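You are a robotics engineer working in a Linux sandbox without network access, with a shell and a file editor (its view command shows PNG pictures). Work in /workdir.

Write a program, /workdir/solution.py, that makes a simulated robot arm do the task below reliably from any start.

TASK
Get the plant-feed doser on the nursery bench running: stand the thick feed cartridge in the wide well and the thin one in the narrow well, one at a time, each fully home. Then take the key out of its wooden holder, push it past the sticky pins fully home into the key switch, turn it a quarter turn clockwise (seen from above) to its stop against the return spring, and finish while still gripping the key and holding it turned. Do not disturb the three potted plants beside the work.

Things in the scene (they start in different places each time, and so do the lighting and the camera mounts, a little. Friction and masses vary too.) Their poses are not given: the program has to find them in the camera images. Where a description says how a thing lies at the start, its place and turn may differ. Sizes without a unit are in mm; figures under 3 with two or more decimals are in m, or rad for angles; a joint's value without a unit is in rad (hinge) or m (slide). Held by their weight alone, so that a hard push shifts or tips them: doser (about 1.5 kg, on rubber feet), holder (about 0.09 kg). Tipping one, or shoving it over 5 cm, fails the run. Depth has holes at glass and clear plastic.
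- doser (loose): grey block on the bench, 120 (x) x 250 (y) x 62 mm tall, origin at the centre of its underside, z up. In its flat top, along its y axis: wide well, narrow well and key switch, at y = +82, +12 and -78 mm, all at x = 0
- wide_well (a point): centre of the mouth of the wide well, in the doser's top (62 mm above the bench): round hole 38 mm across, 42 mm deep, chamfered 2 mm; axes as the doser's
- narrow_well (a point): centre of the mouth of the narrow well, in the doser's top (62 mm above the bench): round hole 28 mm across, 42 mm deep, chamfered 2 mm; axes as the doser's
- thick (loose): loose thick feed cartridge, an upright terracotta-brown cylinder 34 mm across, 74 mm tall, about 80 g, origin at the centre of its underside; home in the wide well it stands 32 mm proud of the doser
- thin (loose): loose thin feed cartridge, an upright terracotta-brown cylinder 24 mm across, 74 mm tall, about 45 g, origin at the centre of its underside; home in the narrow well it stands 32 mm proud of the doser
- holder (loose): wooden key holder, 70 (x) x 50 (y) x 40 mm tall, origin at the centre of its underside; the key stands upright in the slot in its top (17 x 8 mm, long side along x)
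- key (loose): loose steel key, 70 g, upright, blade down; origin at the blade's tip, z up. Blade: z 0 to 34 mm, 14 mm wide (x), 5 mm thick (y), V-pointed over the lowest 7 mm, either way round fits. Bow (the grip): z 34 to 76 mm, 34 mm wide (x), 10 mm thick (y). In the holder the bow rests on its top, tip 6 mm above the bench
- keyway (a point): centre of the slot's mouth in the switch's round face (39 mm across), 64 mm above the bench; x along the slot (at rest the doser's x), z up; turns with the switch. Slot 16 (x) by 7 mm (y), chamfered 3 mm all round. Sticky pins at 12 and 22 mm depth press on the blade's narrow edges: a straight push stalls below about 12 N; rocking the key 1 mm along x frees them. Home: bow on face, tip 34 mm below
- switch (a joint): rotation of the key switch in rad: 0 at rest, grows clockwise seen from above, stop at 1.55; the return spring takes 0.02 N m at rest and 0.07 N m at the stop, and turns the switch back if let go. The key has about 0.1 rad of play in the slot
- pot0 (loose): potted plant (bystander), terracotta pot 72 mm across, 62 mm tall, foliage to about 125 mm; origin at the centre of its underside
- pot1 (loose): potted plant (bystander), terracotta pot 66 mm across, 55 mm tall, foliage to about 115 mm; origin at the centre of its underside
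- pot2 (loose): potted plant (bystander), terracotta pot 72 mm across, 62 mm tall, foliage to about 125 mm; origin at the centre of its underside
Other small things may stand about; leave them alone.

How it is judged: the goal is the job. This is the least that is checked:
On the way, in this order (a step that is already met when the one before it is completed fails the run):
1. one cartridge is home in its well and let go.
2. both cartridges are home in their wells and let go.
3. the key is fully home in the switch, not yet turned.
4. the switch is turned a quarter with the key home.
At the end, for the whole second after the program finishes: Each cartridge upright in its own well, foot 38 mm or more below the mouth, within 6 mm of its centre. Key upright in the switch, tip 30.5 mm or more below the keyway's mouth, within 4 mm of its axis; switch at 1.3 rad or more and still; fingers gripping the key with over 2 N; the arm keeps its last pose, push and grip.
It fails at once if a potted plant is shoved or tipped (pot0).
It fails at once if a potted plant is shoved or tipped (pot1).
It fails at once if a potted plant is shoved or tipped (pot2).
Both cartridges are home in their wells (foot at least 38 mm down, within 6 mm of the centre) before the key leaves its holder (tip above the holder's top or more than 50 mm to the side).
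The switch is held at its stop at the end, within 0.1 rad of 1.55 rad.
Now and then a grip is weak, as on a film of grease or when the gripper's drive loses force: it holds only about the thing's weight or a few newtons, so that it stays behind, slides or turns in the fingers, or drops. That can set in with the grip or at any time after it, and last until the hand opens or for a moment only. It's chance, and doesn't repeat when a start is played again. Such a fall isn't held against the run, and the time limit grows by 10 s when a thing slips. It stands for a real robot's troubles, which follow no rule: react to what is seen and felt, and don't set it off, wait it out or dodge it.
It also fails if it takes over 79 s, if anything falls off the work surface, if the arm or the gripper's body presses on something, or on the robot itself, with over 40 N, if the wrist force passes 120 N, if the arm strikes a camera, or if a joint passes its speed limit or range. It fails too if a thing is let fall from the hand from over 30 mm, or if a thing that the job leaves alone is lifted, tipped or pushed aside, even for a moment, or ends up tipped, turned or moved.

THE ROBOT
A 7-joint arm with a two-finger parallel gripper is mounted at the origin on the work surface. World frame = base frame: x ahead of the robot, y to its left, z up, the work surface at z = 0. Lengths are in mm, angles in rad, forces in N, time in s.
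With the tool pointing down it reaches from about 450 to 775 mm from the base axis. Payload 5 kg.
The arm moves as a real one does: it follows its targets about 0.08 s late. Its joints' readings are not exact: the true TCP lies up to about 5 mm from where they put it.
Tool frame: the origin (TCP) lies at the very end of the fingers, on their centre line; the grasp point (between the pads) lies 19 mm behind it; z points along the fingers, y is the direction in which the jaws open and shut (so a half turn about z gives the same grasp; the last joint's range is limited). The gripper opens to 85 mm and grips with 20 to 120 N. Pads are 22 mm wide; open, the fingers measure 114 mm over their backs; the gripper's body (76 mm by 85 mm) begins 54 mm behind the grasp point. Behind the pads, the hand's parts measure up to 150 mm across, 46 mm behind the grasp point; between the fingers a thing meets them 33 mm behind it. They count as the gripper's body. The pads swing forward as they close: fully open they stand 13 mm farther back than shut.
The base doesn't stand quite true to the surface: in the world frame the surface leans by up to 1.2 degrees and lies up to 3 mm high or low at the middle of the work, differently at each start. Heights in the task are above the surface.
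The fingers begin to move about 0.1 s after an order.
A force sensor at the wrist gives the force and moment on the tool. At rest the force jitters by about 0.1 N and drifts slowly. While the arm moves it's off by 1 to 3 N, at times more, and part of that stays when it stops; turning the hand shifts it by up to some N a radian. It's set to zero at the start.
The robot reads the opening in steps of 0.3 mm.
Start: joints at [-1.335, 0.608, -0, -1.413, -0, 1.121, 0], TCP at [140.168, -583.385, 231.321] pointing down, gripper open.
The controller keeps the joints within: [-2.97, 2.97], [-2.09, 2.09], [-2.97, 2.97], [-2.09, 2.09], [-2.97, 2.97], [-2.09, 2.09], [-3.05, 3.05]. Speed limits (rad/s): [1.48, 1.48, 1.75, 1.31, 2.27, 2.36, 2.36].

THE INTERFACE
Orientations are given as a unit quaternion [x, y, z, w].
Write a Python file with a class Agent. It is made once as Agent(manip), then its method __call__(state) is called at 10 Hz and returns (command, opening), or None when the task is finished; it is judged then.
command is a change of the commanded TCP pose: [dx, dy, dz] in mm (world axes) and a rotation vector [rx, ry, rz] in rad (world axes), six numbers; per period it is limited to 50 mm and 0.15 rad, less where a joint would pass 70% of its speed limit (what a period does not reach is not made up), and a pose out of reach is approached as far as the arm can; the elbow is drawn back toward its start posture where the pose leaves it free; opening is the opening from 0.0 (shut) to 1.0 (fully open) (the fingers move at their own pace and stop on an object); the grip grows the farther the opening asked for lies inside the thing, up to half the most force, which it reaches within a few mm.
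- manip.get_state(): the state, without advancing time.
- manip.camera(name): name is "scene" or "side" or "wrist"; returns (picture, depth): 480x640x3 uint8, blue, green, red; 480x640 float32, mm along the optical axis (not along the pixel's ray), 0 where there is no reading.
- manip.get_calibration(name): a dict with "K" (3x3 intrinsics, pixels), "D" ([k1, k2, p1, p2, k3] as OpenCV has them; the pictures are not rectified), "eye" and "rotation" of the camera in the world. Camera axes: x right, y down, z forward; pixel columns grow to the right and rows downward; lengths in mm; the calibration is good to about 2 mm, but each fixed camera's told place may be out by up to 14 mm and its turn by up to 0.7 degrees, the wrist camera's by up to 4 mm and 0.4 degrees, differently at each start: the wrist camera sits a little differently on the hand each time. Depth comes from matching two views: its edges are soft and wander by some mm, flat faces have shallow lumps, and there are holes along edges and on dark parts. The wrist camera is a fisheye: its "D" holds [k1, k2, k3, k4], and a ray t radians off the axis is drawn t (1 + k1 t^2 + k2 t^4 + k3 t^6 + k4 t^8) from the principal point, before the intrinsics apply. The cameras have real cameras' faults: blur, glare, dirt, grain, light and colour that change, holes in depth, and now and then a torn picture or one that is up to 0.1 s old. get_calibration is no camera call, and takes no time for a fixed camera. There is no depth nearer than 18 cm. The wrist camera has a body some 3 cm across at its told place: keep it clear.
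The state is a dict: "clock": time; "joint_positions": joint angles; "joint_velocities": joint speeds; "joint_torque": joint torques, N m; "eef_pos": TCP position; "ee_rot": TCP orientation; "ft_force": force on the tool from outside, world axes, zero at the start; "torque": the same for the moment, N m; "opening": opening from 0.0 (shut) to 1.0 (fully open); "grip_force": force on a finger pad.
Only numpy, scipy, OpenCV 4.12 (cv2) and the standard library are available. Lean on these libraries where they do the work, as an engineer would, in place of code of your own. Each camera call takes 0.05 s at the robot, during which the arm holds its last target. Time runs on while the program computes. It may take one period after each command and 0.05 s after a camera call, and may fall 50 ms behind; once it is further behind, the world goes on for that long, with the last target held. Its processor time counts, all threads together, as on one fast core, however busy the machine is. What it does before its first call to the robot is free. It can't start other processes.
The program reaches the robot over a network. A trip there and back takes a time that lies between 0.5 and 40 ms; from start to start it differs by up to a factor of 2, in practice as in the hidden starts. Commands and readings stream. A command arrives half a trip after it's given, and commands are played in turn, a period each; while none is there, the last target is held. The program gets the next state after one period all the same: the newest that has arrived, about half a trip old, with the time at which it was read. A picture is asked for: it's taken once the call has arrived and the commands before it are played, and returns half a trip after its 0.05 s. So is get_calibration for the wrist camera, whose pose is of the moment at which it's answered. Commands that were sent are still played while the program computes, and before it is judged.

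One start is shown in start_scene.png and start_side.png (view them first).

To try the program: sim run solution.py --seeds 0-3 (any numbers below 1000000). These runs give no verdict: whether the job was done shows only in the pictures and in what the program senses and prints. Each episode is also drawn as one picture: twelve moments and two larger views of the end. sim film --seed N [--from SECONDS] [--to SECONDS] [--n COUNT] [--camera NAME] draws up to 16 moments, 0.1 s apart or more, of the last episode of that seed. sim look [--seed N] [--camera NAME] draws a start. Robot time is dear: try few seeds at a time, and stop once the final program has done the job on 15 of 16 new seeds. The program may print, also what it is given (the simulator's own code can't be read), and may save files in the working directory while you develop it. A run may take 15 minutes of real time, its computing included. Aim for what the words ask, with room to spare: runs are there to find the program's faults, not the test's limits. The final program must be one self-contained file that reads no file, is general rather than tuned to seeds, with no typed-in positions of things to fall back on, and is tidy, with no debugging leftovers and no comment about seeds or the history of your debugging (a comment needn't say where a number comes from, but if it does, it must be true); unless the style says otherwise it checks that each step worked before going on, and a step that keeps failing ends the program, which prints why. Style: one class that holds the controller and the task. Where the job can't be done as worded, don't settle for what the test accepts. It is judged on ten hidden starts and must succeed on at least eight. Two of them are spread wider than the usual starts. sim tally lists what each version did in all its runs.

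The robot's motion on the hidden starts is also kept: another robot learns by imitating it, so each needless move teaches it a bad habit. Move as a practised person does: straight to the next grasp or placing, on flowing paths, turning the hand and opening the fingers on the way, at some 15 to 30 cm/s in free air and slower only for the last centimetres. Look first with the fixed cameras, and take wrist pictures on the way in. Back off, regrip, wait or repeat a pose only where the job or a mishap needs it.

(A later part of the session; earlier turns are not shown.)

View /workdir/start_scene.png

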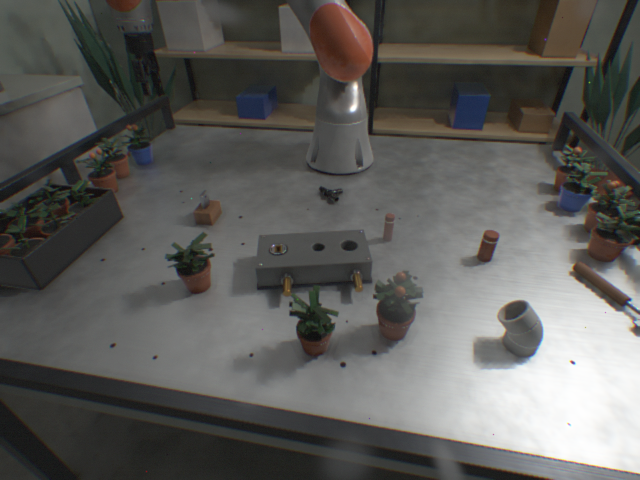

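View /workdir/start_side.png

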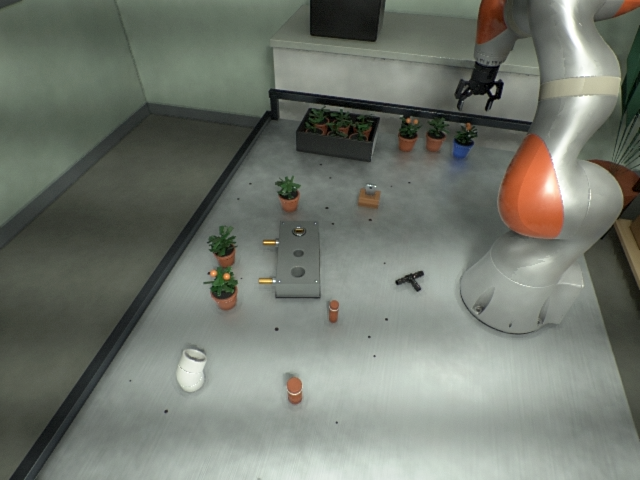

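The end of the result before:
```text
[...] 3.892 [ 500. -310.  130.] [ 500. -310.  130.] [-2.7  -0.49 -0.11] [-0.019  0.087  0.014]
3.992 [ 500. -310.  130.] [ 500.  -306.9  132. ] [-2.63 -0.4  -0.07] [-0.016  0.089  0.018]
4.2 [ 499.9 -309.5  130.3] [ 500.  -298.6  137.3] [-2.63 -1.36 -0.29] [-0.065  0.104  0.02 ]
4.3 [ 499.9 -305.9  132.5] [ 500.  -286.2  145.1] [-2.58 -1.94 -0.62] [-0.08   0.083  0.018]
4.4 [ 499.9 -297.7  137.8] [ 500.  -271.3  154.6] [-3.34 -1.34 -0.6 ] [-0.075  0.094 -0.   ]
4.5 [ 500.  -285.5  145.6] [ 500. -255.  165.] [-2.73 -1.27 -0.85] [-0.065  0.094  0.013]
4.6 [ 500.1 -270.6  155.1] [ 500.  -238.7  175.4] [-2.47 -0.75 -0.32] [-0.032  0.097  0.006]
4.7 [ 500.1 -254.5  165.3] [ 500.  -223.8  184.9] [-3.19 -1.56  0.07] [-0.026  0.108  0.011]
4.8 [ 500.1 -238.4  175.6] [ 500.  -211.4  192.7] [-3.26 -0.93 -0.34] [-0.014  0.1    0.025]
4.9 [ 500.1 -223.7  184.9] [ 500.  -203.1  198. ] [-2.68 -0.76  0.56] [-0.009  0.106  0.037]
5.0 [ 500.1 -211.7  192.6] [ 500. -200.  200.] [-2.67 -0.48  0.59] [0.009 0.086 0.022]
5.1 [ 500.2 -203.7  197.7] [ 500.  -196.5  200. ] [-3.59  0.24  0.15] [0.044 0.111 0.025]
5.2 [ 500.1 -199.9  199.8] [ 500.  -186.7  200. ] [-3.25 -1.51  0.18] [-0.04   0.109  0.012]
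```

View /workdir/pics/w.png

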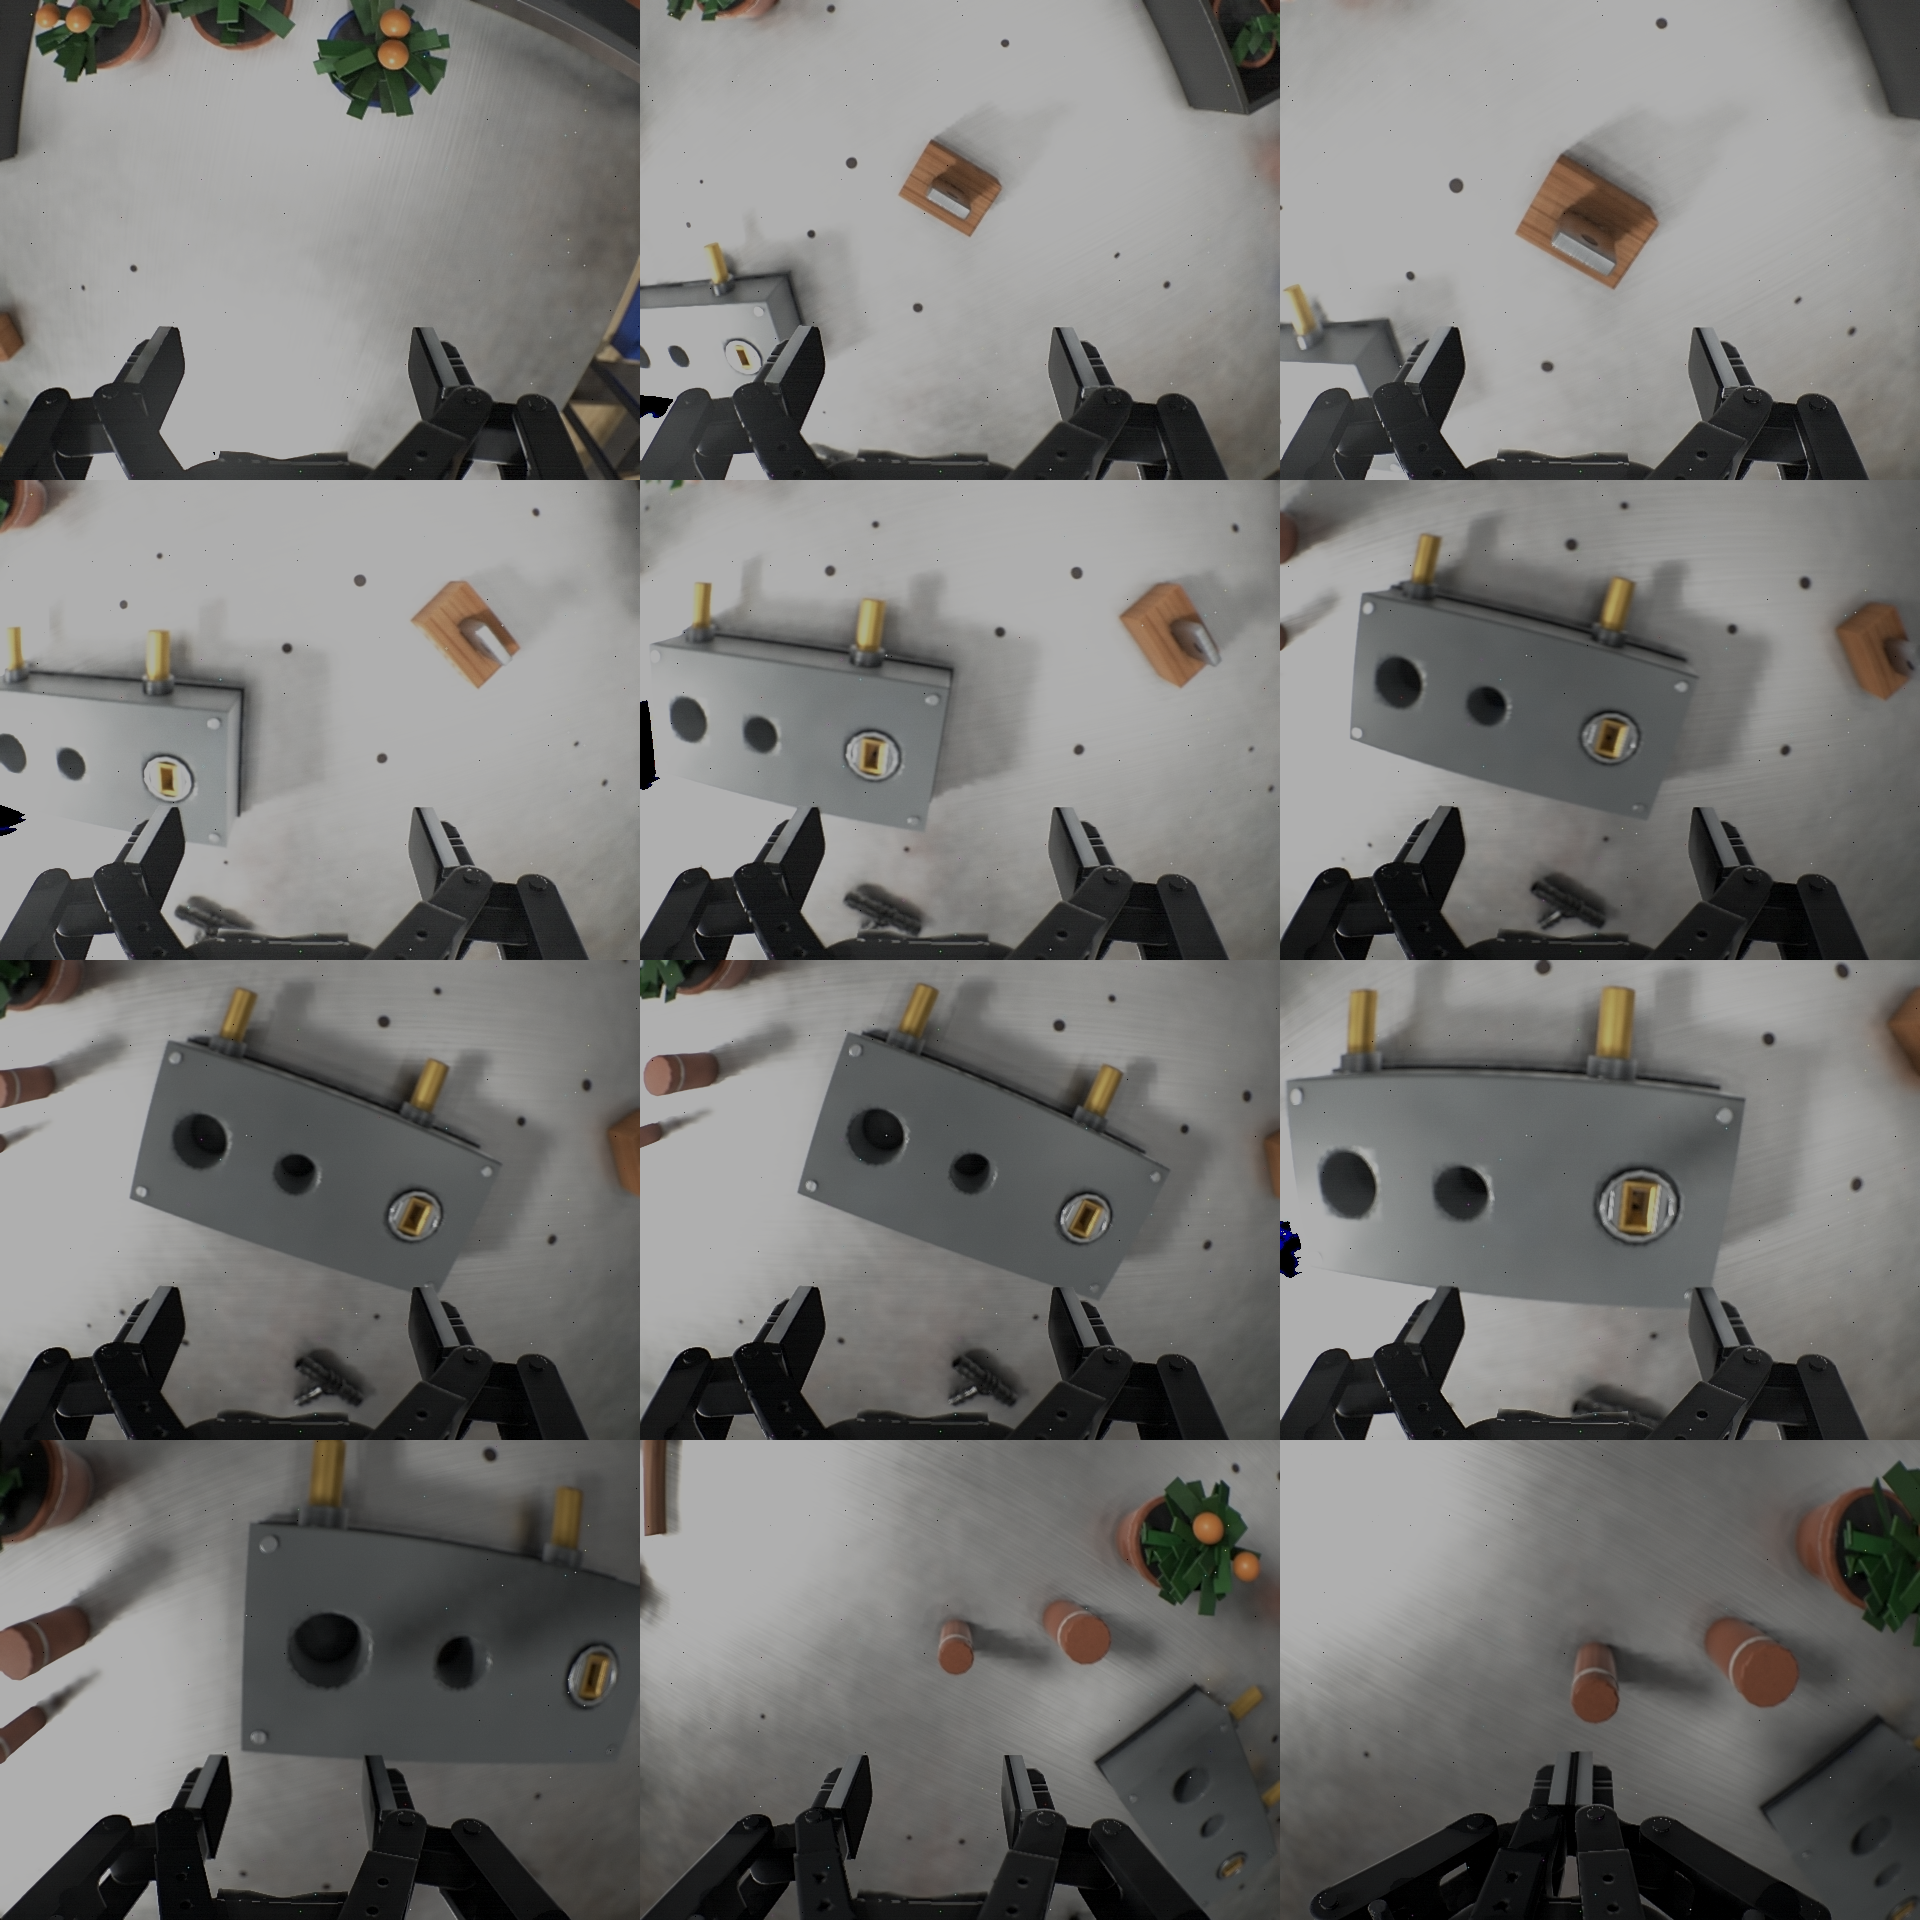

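```bash
cd /workdir; cat > v4.py <<'E'
import pickle,numpy as np,cv2
log,pics=pickle.load(open('data/survey.pkl','rb'))
D=[pickle.load(open('data/s%d.pkl'%i,'rb')) for i in range(8)]
g=lambda im:(255*(im/255.)**.6).astype('u1')
im=[cv2.resize(g(d['wrist'][0][0][290:480,60:540]),None,fx=2,fy=2) for d in D]
cv2.imwrite('pics/f.png',np.vstack([np.hstack(im[i:i+2]) for i in (0,2,4,6)]))
z=lambda i,x,y:cv2.resize(pics[i]['im'][y-80:y+80,x-80:x+80],None,fx=4,fy=4,interpolation=cv2.INTER_CUBIC)
def dz(i):
    d=pics[i]['d']; return cv2.applyColorMap(np.clip((d-170)/250*255,0,255).astype('u1'),cv2.COLORMAP_TURBO)
cv2.imwrite('pics/z.png',np.vstack([np.hstack([z(2,310,220),z(8,358,246),z(9,330,210)]),np.hstack([z(11,315,240),z(11,470,220),z(8,180,230)]),np.hstack([dz(1),dz(7),dz(10)])]))
E
python3 v4.py
```

View /workdir/pics/f.png

View /workdir/pics/z.png

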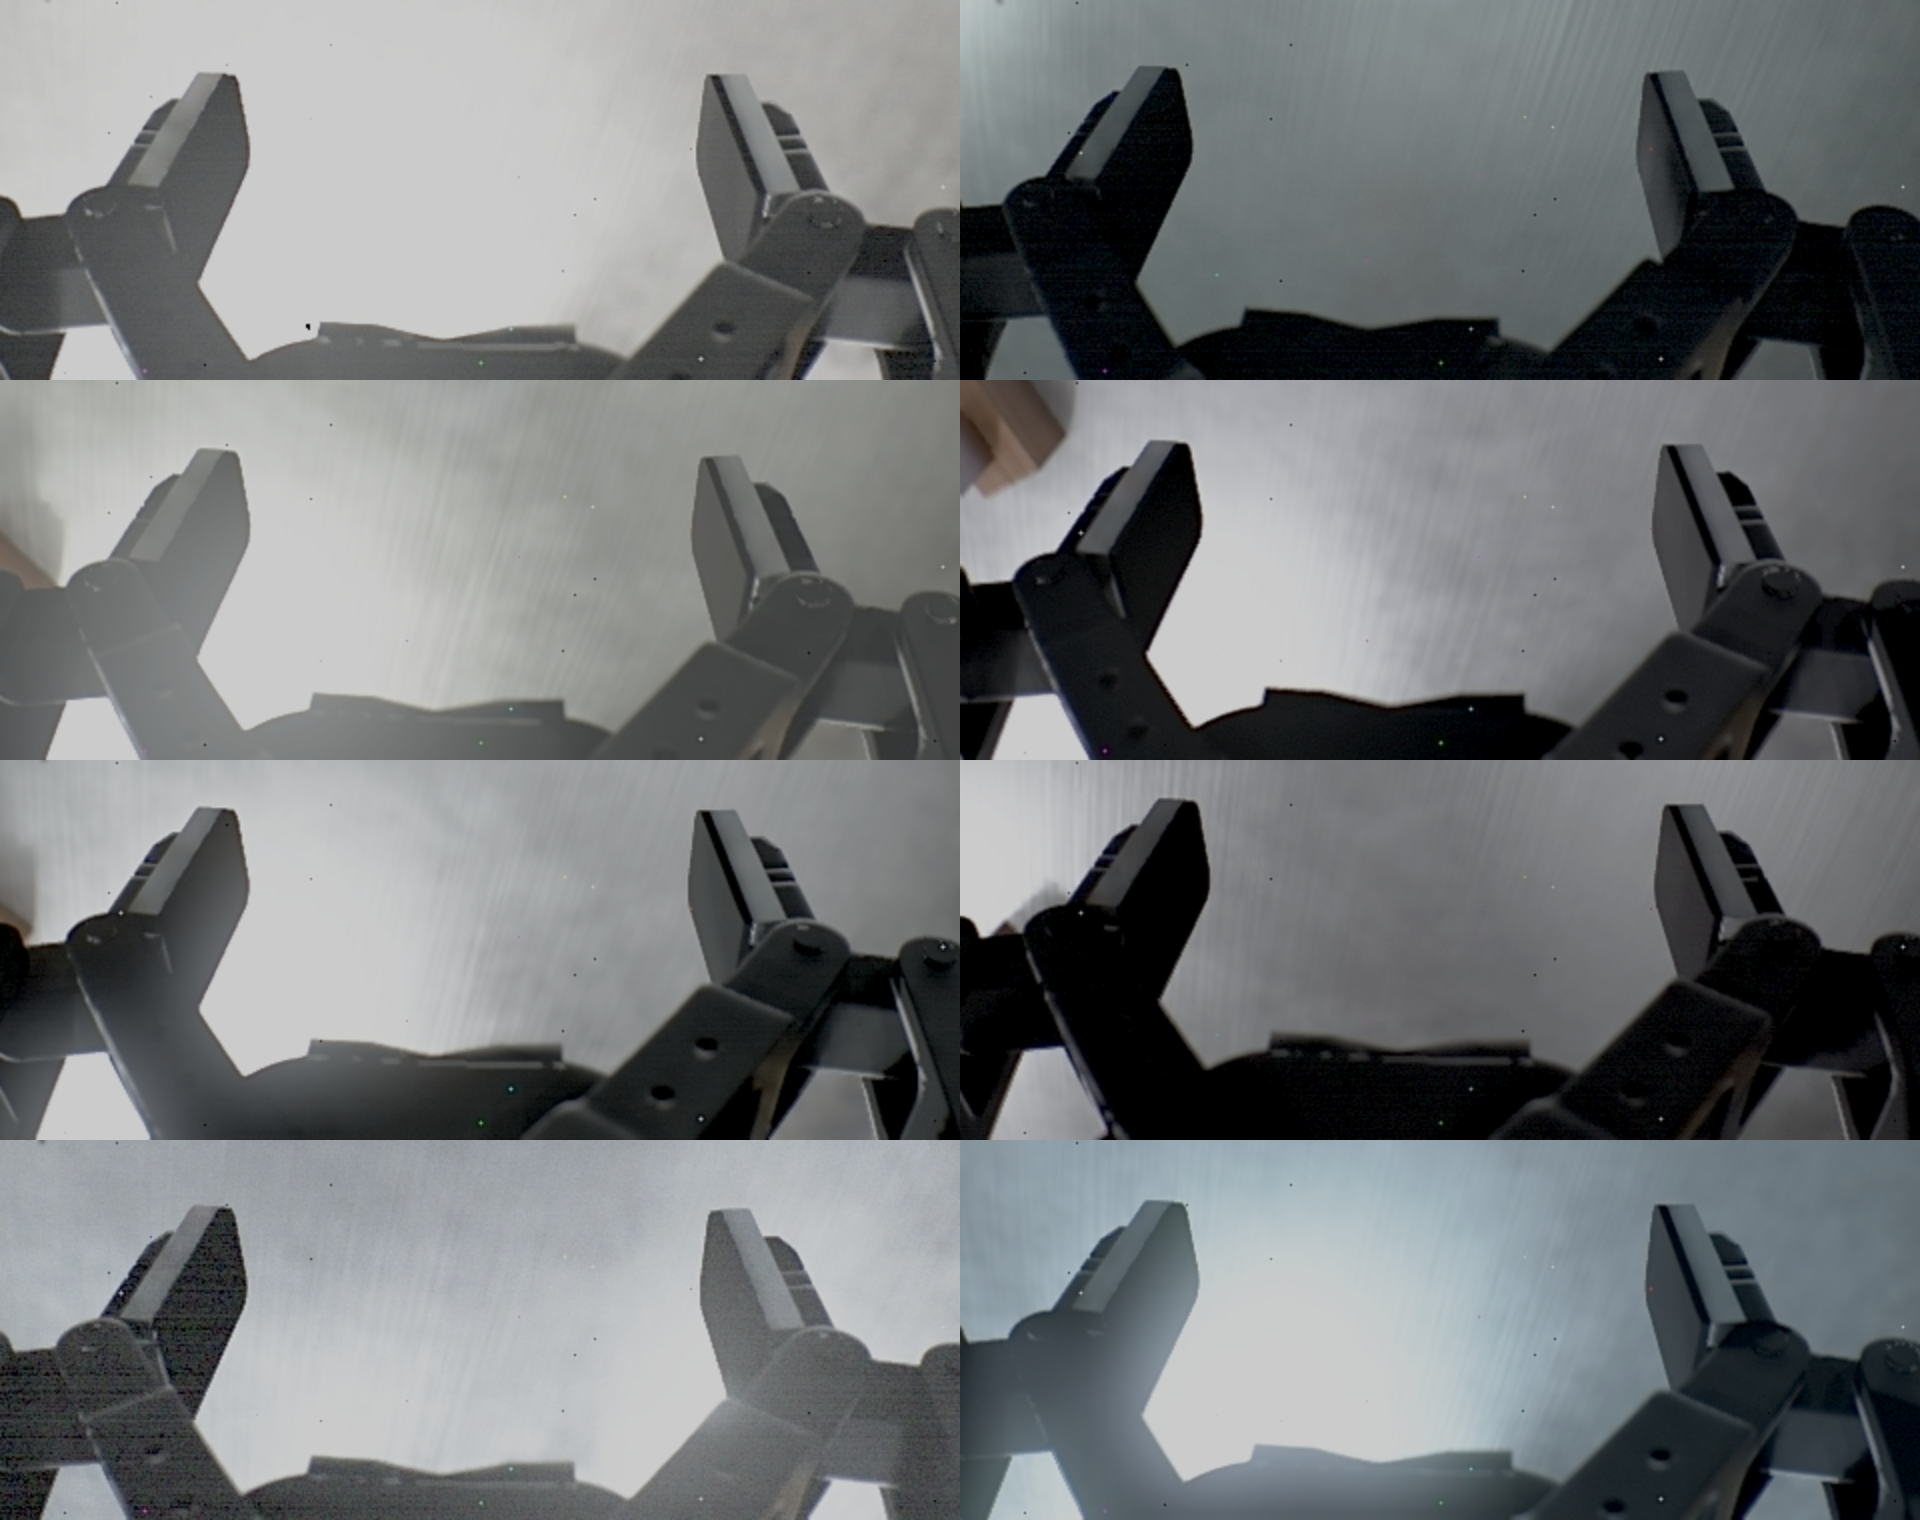

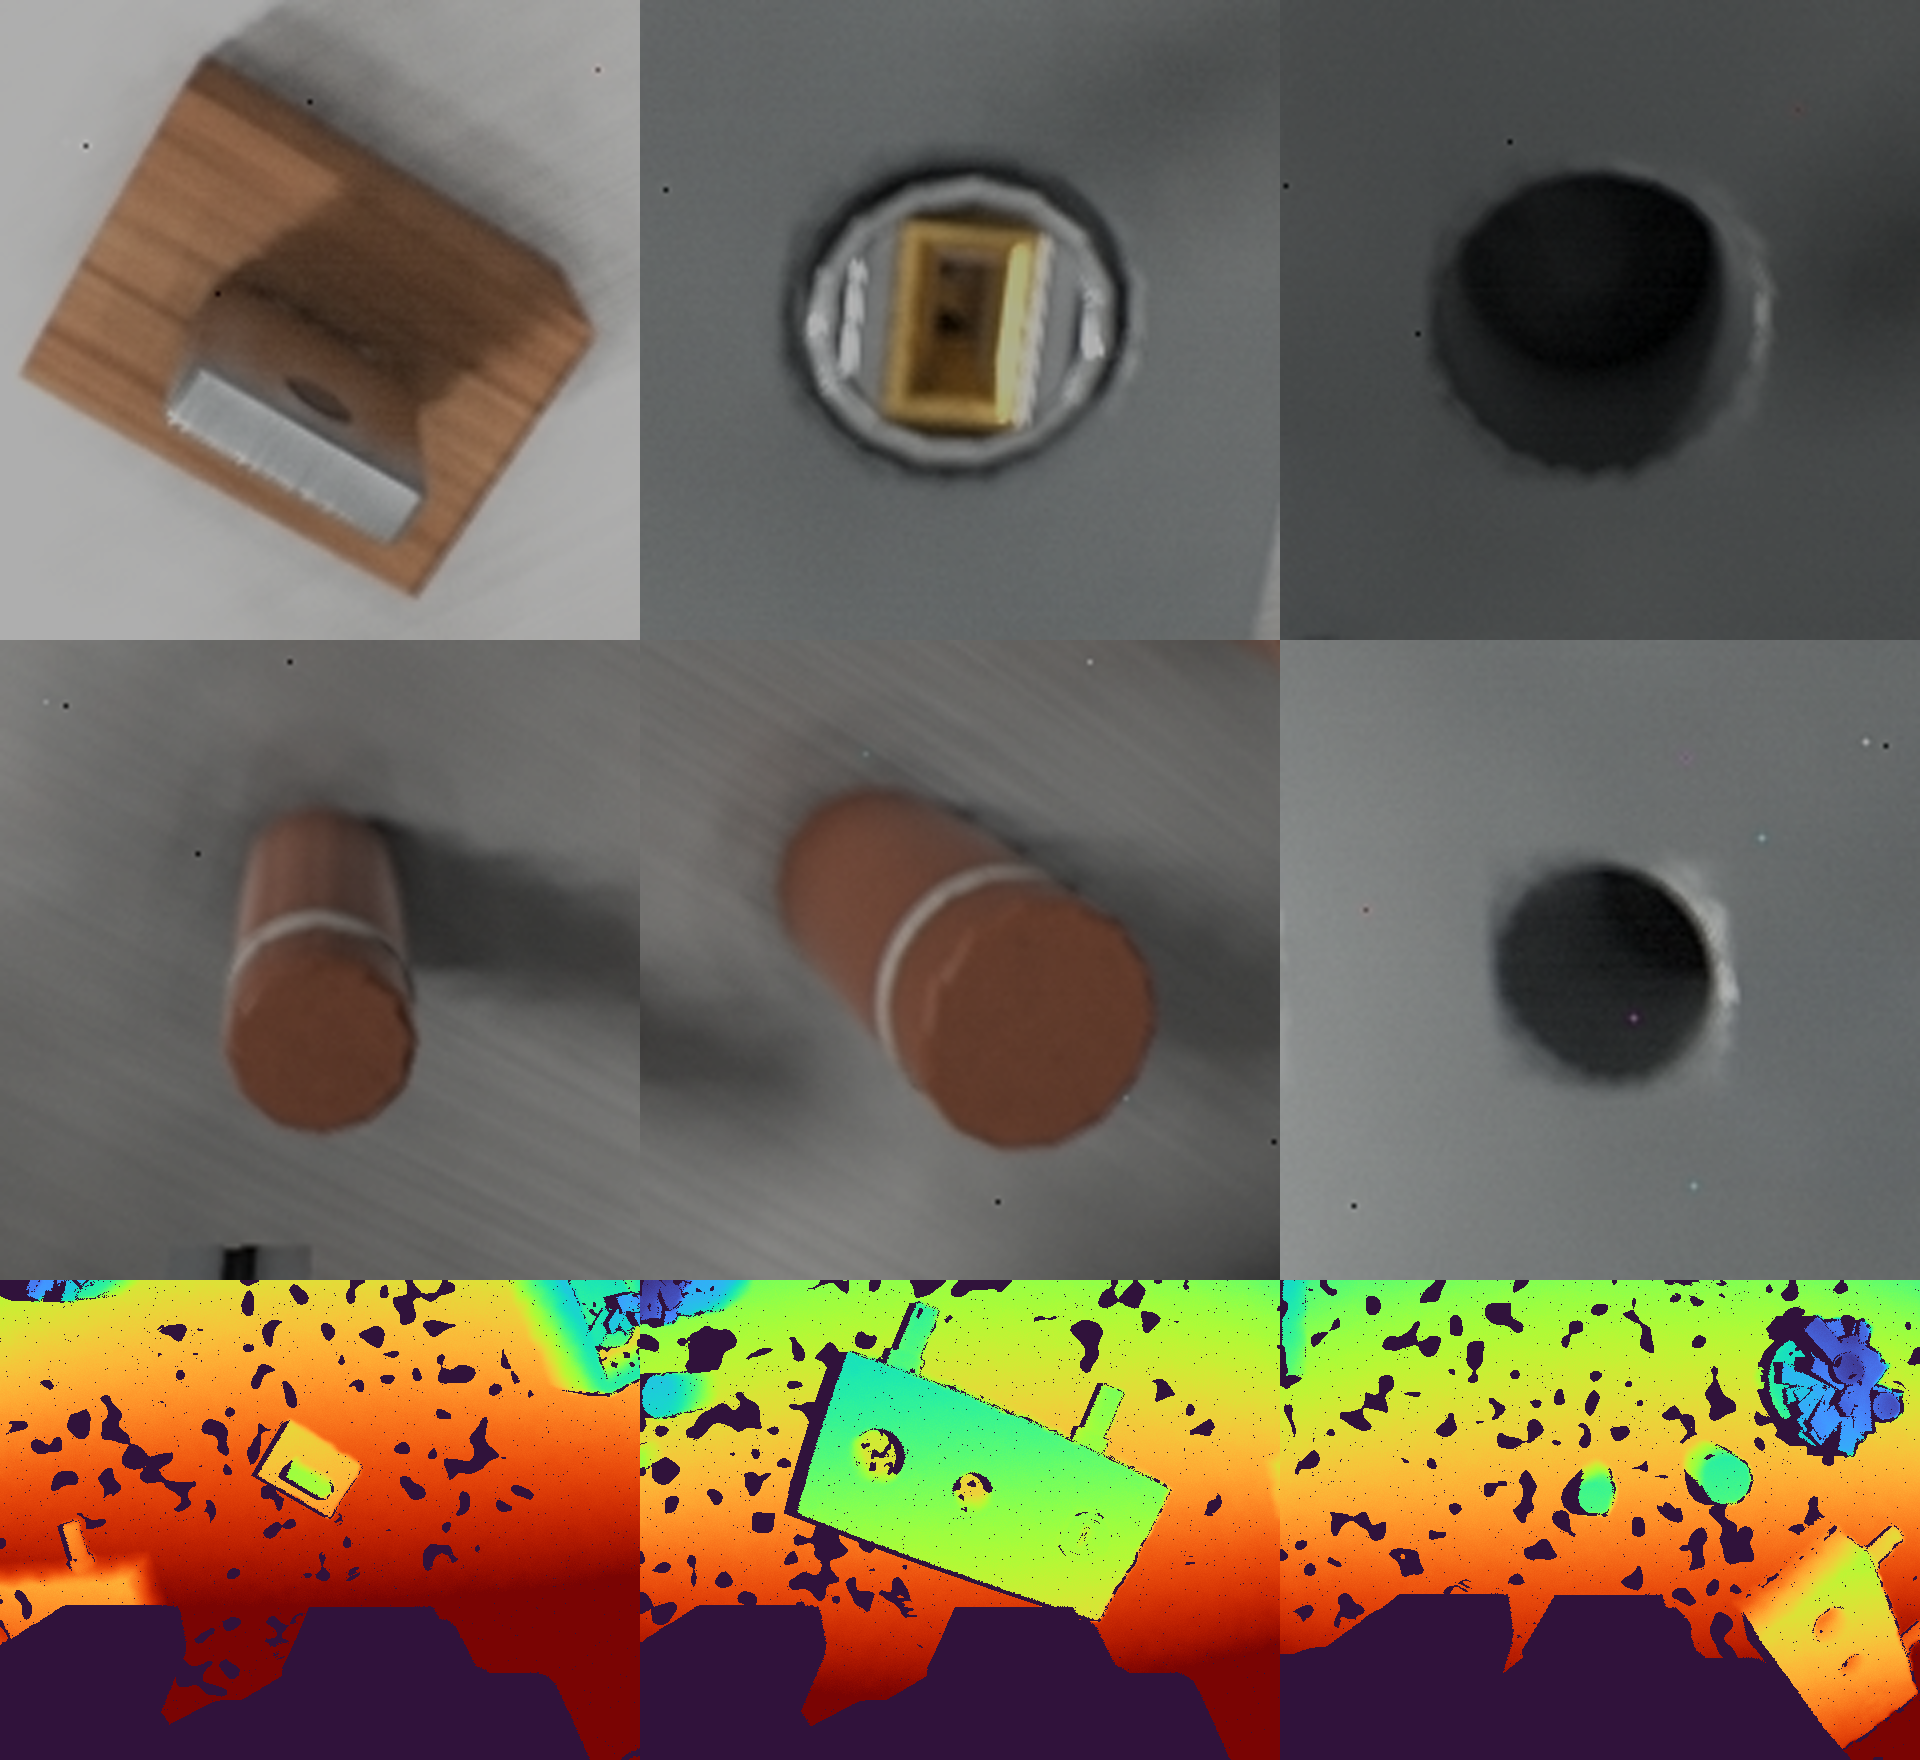

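```bash
cd /workdir; cat > v5.py <<'E'
import pickle,numpy as np,cv2
from scipy.spatial.transform import Rotation as R
np.set_printoptions(suppress=True,precision=2,linewidth=200)
log,pics=pickle.load(open('data/survey.pkl','rb'))
D=[pickle.load(open('data/s%d.pkl'%i,'rb')) for i in range(8)]
c=D[0]['wrist_cal']; st=D[0]['state']; K=c['K'];Dd=c['D']
Rt=R.from_quat(st['ee_rot']); t=Rt.inv().apply(c['eye']-st['eef_pos']); Rc=(Rt.inv()*R.from_quat(c['rotation']))
print(t,Rc.as_matrix())
u,v=np.meshgrid(np.arange(640.),np.arange(480.))
n=cv2.fisheye.undistortPoints(np.stack([u,v],-1).reshape(-1,1,2),K,Dd).reshape(480,640,2); rays=np.dstack([n,np.ones((480,640))])
out=[]
for p in pics:
    b=p['b'];Rb=R.from_quat(b['ee_rot']); eye=b['eef_pos']+Rb.apply(t)
    P=(rays*p['d'][...,None])@(Rb*Rc).as_matrix().T+eye; ok=p['d']>0; Q=P[ok]
    s=''
    for z0 in (0,62):
        m=abs(Q[:,2]-z0)<15
        if m.sum()<20000: continue
        for th in (6,3,2,2):
            A=np.c_[Q[:,0]-520,Q[:,1]-50,np.ones(len(Q))]
            w=np.linalg.lstsq(A[m],Q[m,2],rcond=None)[0]; h=Q[:,2]-A@w; m=abs(h)<th
        s+=' | %s %.1f sd %.2f'%(np.degrees(w[:2]),w[2],h[m].std())
        if z0==0: w0=w
    H=P[...,2]-(P[...,0]-520)*w0[0]-(P[...,1]-50)*w0[1]-w0[2]
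    print(p['tag'],eye-p['cal']['eye'],s)
    out.append(cv2.applyColorMap(np.clip(np.where(H>30,(H-62)*12+128,H*25+128)*ok,0,255).astype('u1'),cv2.COLORMAP_TURBO))
def proj(X): return cv2.fisheye.projectPoints(Rc.inv().apply(X-t)[:,None],np.zeros(3),np.zeros(3),K,Dd)[0][:,0]
ims=[]
for i in (0,3,6):
  im=cv2.resize(D[i]['wrist'][0][0][300:480,100:500],None,fx=4.8,fy=4.8,interpolation=cv2.INTER_CUBIC)
  for s in (1,-1):
    X=np.array([[11,49.5*s,-13],[11,42.5*s,-13],[-11,42.5*s,-13],[-11,42.5*s,-50],[11,42.5*s,-50],[11,42.5*s,-13]])
    cv2.polylines(im,[((proj(X)-[100,300]+.5)*4.8).astype('i4')],False,(0,0,255))
  ims.append(im[:650])
cv2.imwrite('pics/z.png',np.vstack([np.hstack([out[2],out[7],out[10]])]+ims[:2]))
E
python3 v5.py
```

View /workdir/pics/z.png

```text
[  85.42   10.13 -143.09] [[ 0.   -0.94 -0.33]
 [ 1.    0.    0.  ]
 [-0.   -0.33  0.94]]
start [ 0. -0.  0.]  | [0.11 0.63] 8.4 sd 0.80
holder [-0.01 -0.   -0.01]  | [0.06 0.76] 8.2 sd 0.81
holder [-0.    0.01 -0.01]  | [0.06 0.76] 7.6 sd 0.73
mov [-0.07 -1.38 -0.01]  | [0.01 0.81] 7.8 sd 0.78 | [-0.52  0.9 ] 69.7 sd 0.80
mov [-0.06 -2.26 -0.01]  | [0.   0.82] 7.6 sd 0.79 | [-0.08  0.83] 69.6 sd 0.75
mov [ 0.   -3.11  0.01]  | [0.   0.83] 7.3 sd 0.79 | [-0.05  0.83] 69.4 sd 0.74
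mov [-0.01 -2.33 -0.  ]  | [0.   0.84] 7.2 sd 0.79 | [-0.08  0.82] 69.3 sd 0.75
doser [-0.01 -0.   -0.01]  | [0.01 0.84] 7.2 sd 0.79 | [-0.1   0.84] 69.3 sd 0.75
switch [-0. -0. -0.]  | [0.08 0.84] 7.0 sd 0.73 | [0.05 0.83] 69.1 sd 0.69
wells [0. 0. 0.]  | [0.11 0.88] 6.5 sd 0.73 | [0.1  0.85] 68.5 sd 0.69
cart [ 0.   -0.01 -0.  ]  | [-0.08  0.8 ] 6.4 sd 0.78 | [-0.29  0.66] 68.3 sd 0.80
cart [-0. -0. -0.]  | [-0.08  0.81] 5.9 sd 0.71
```

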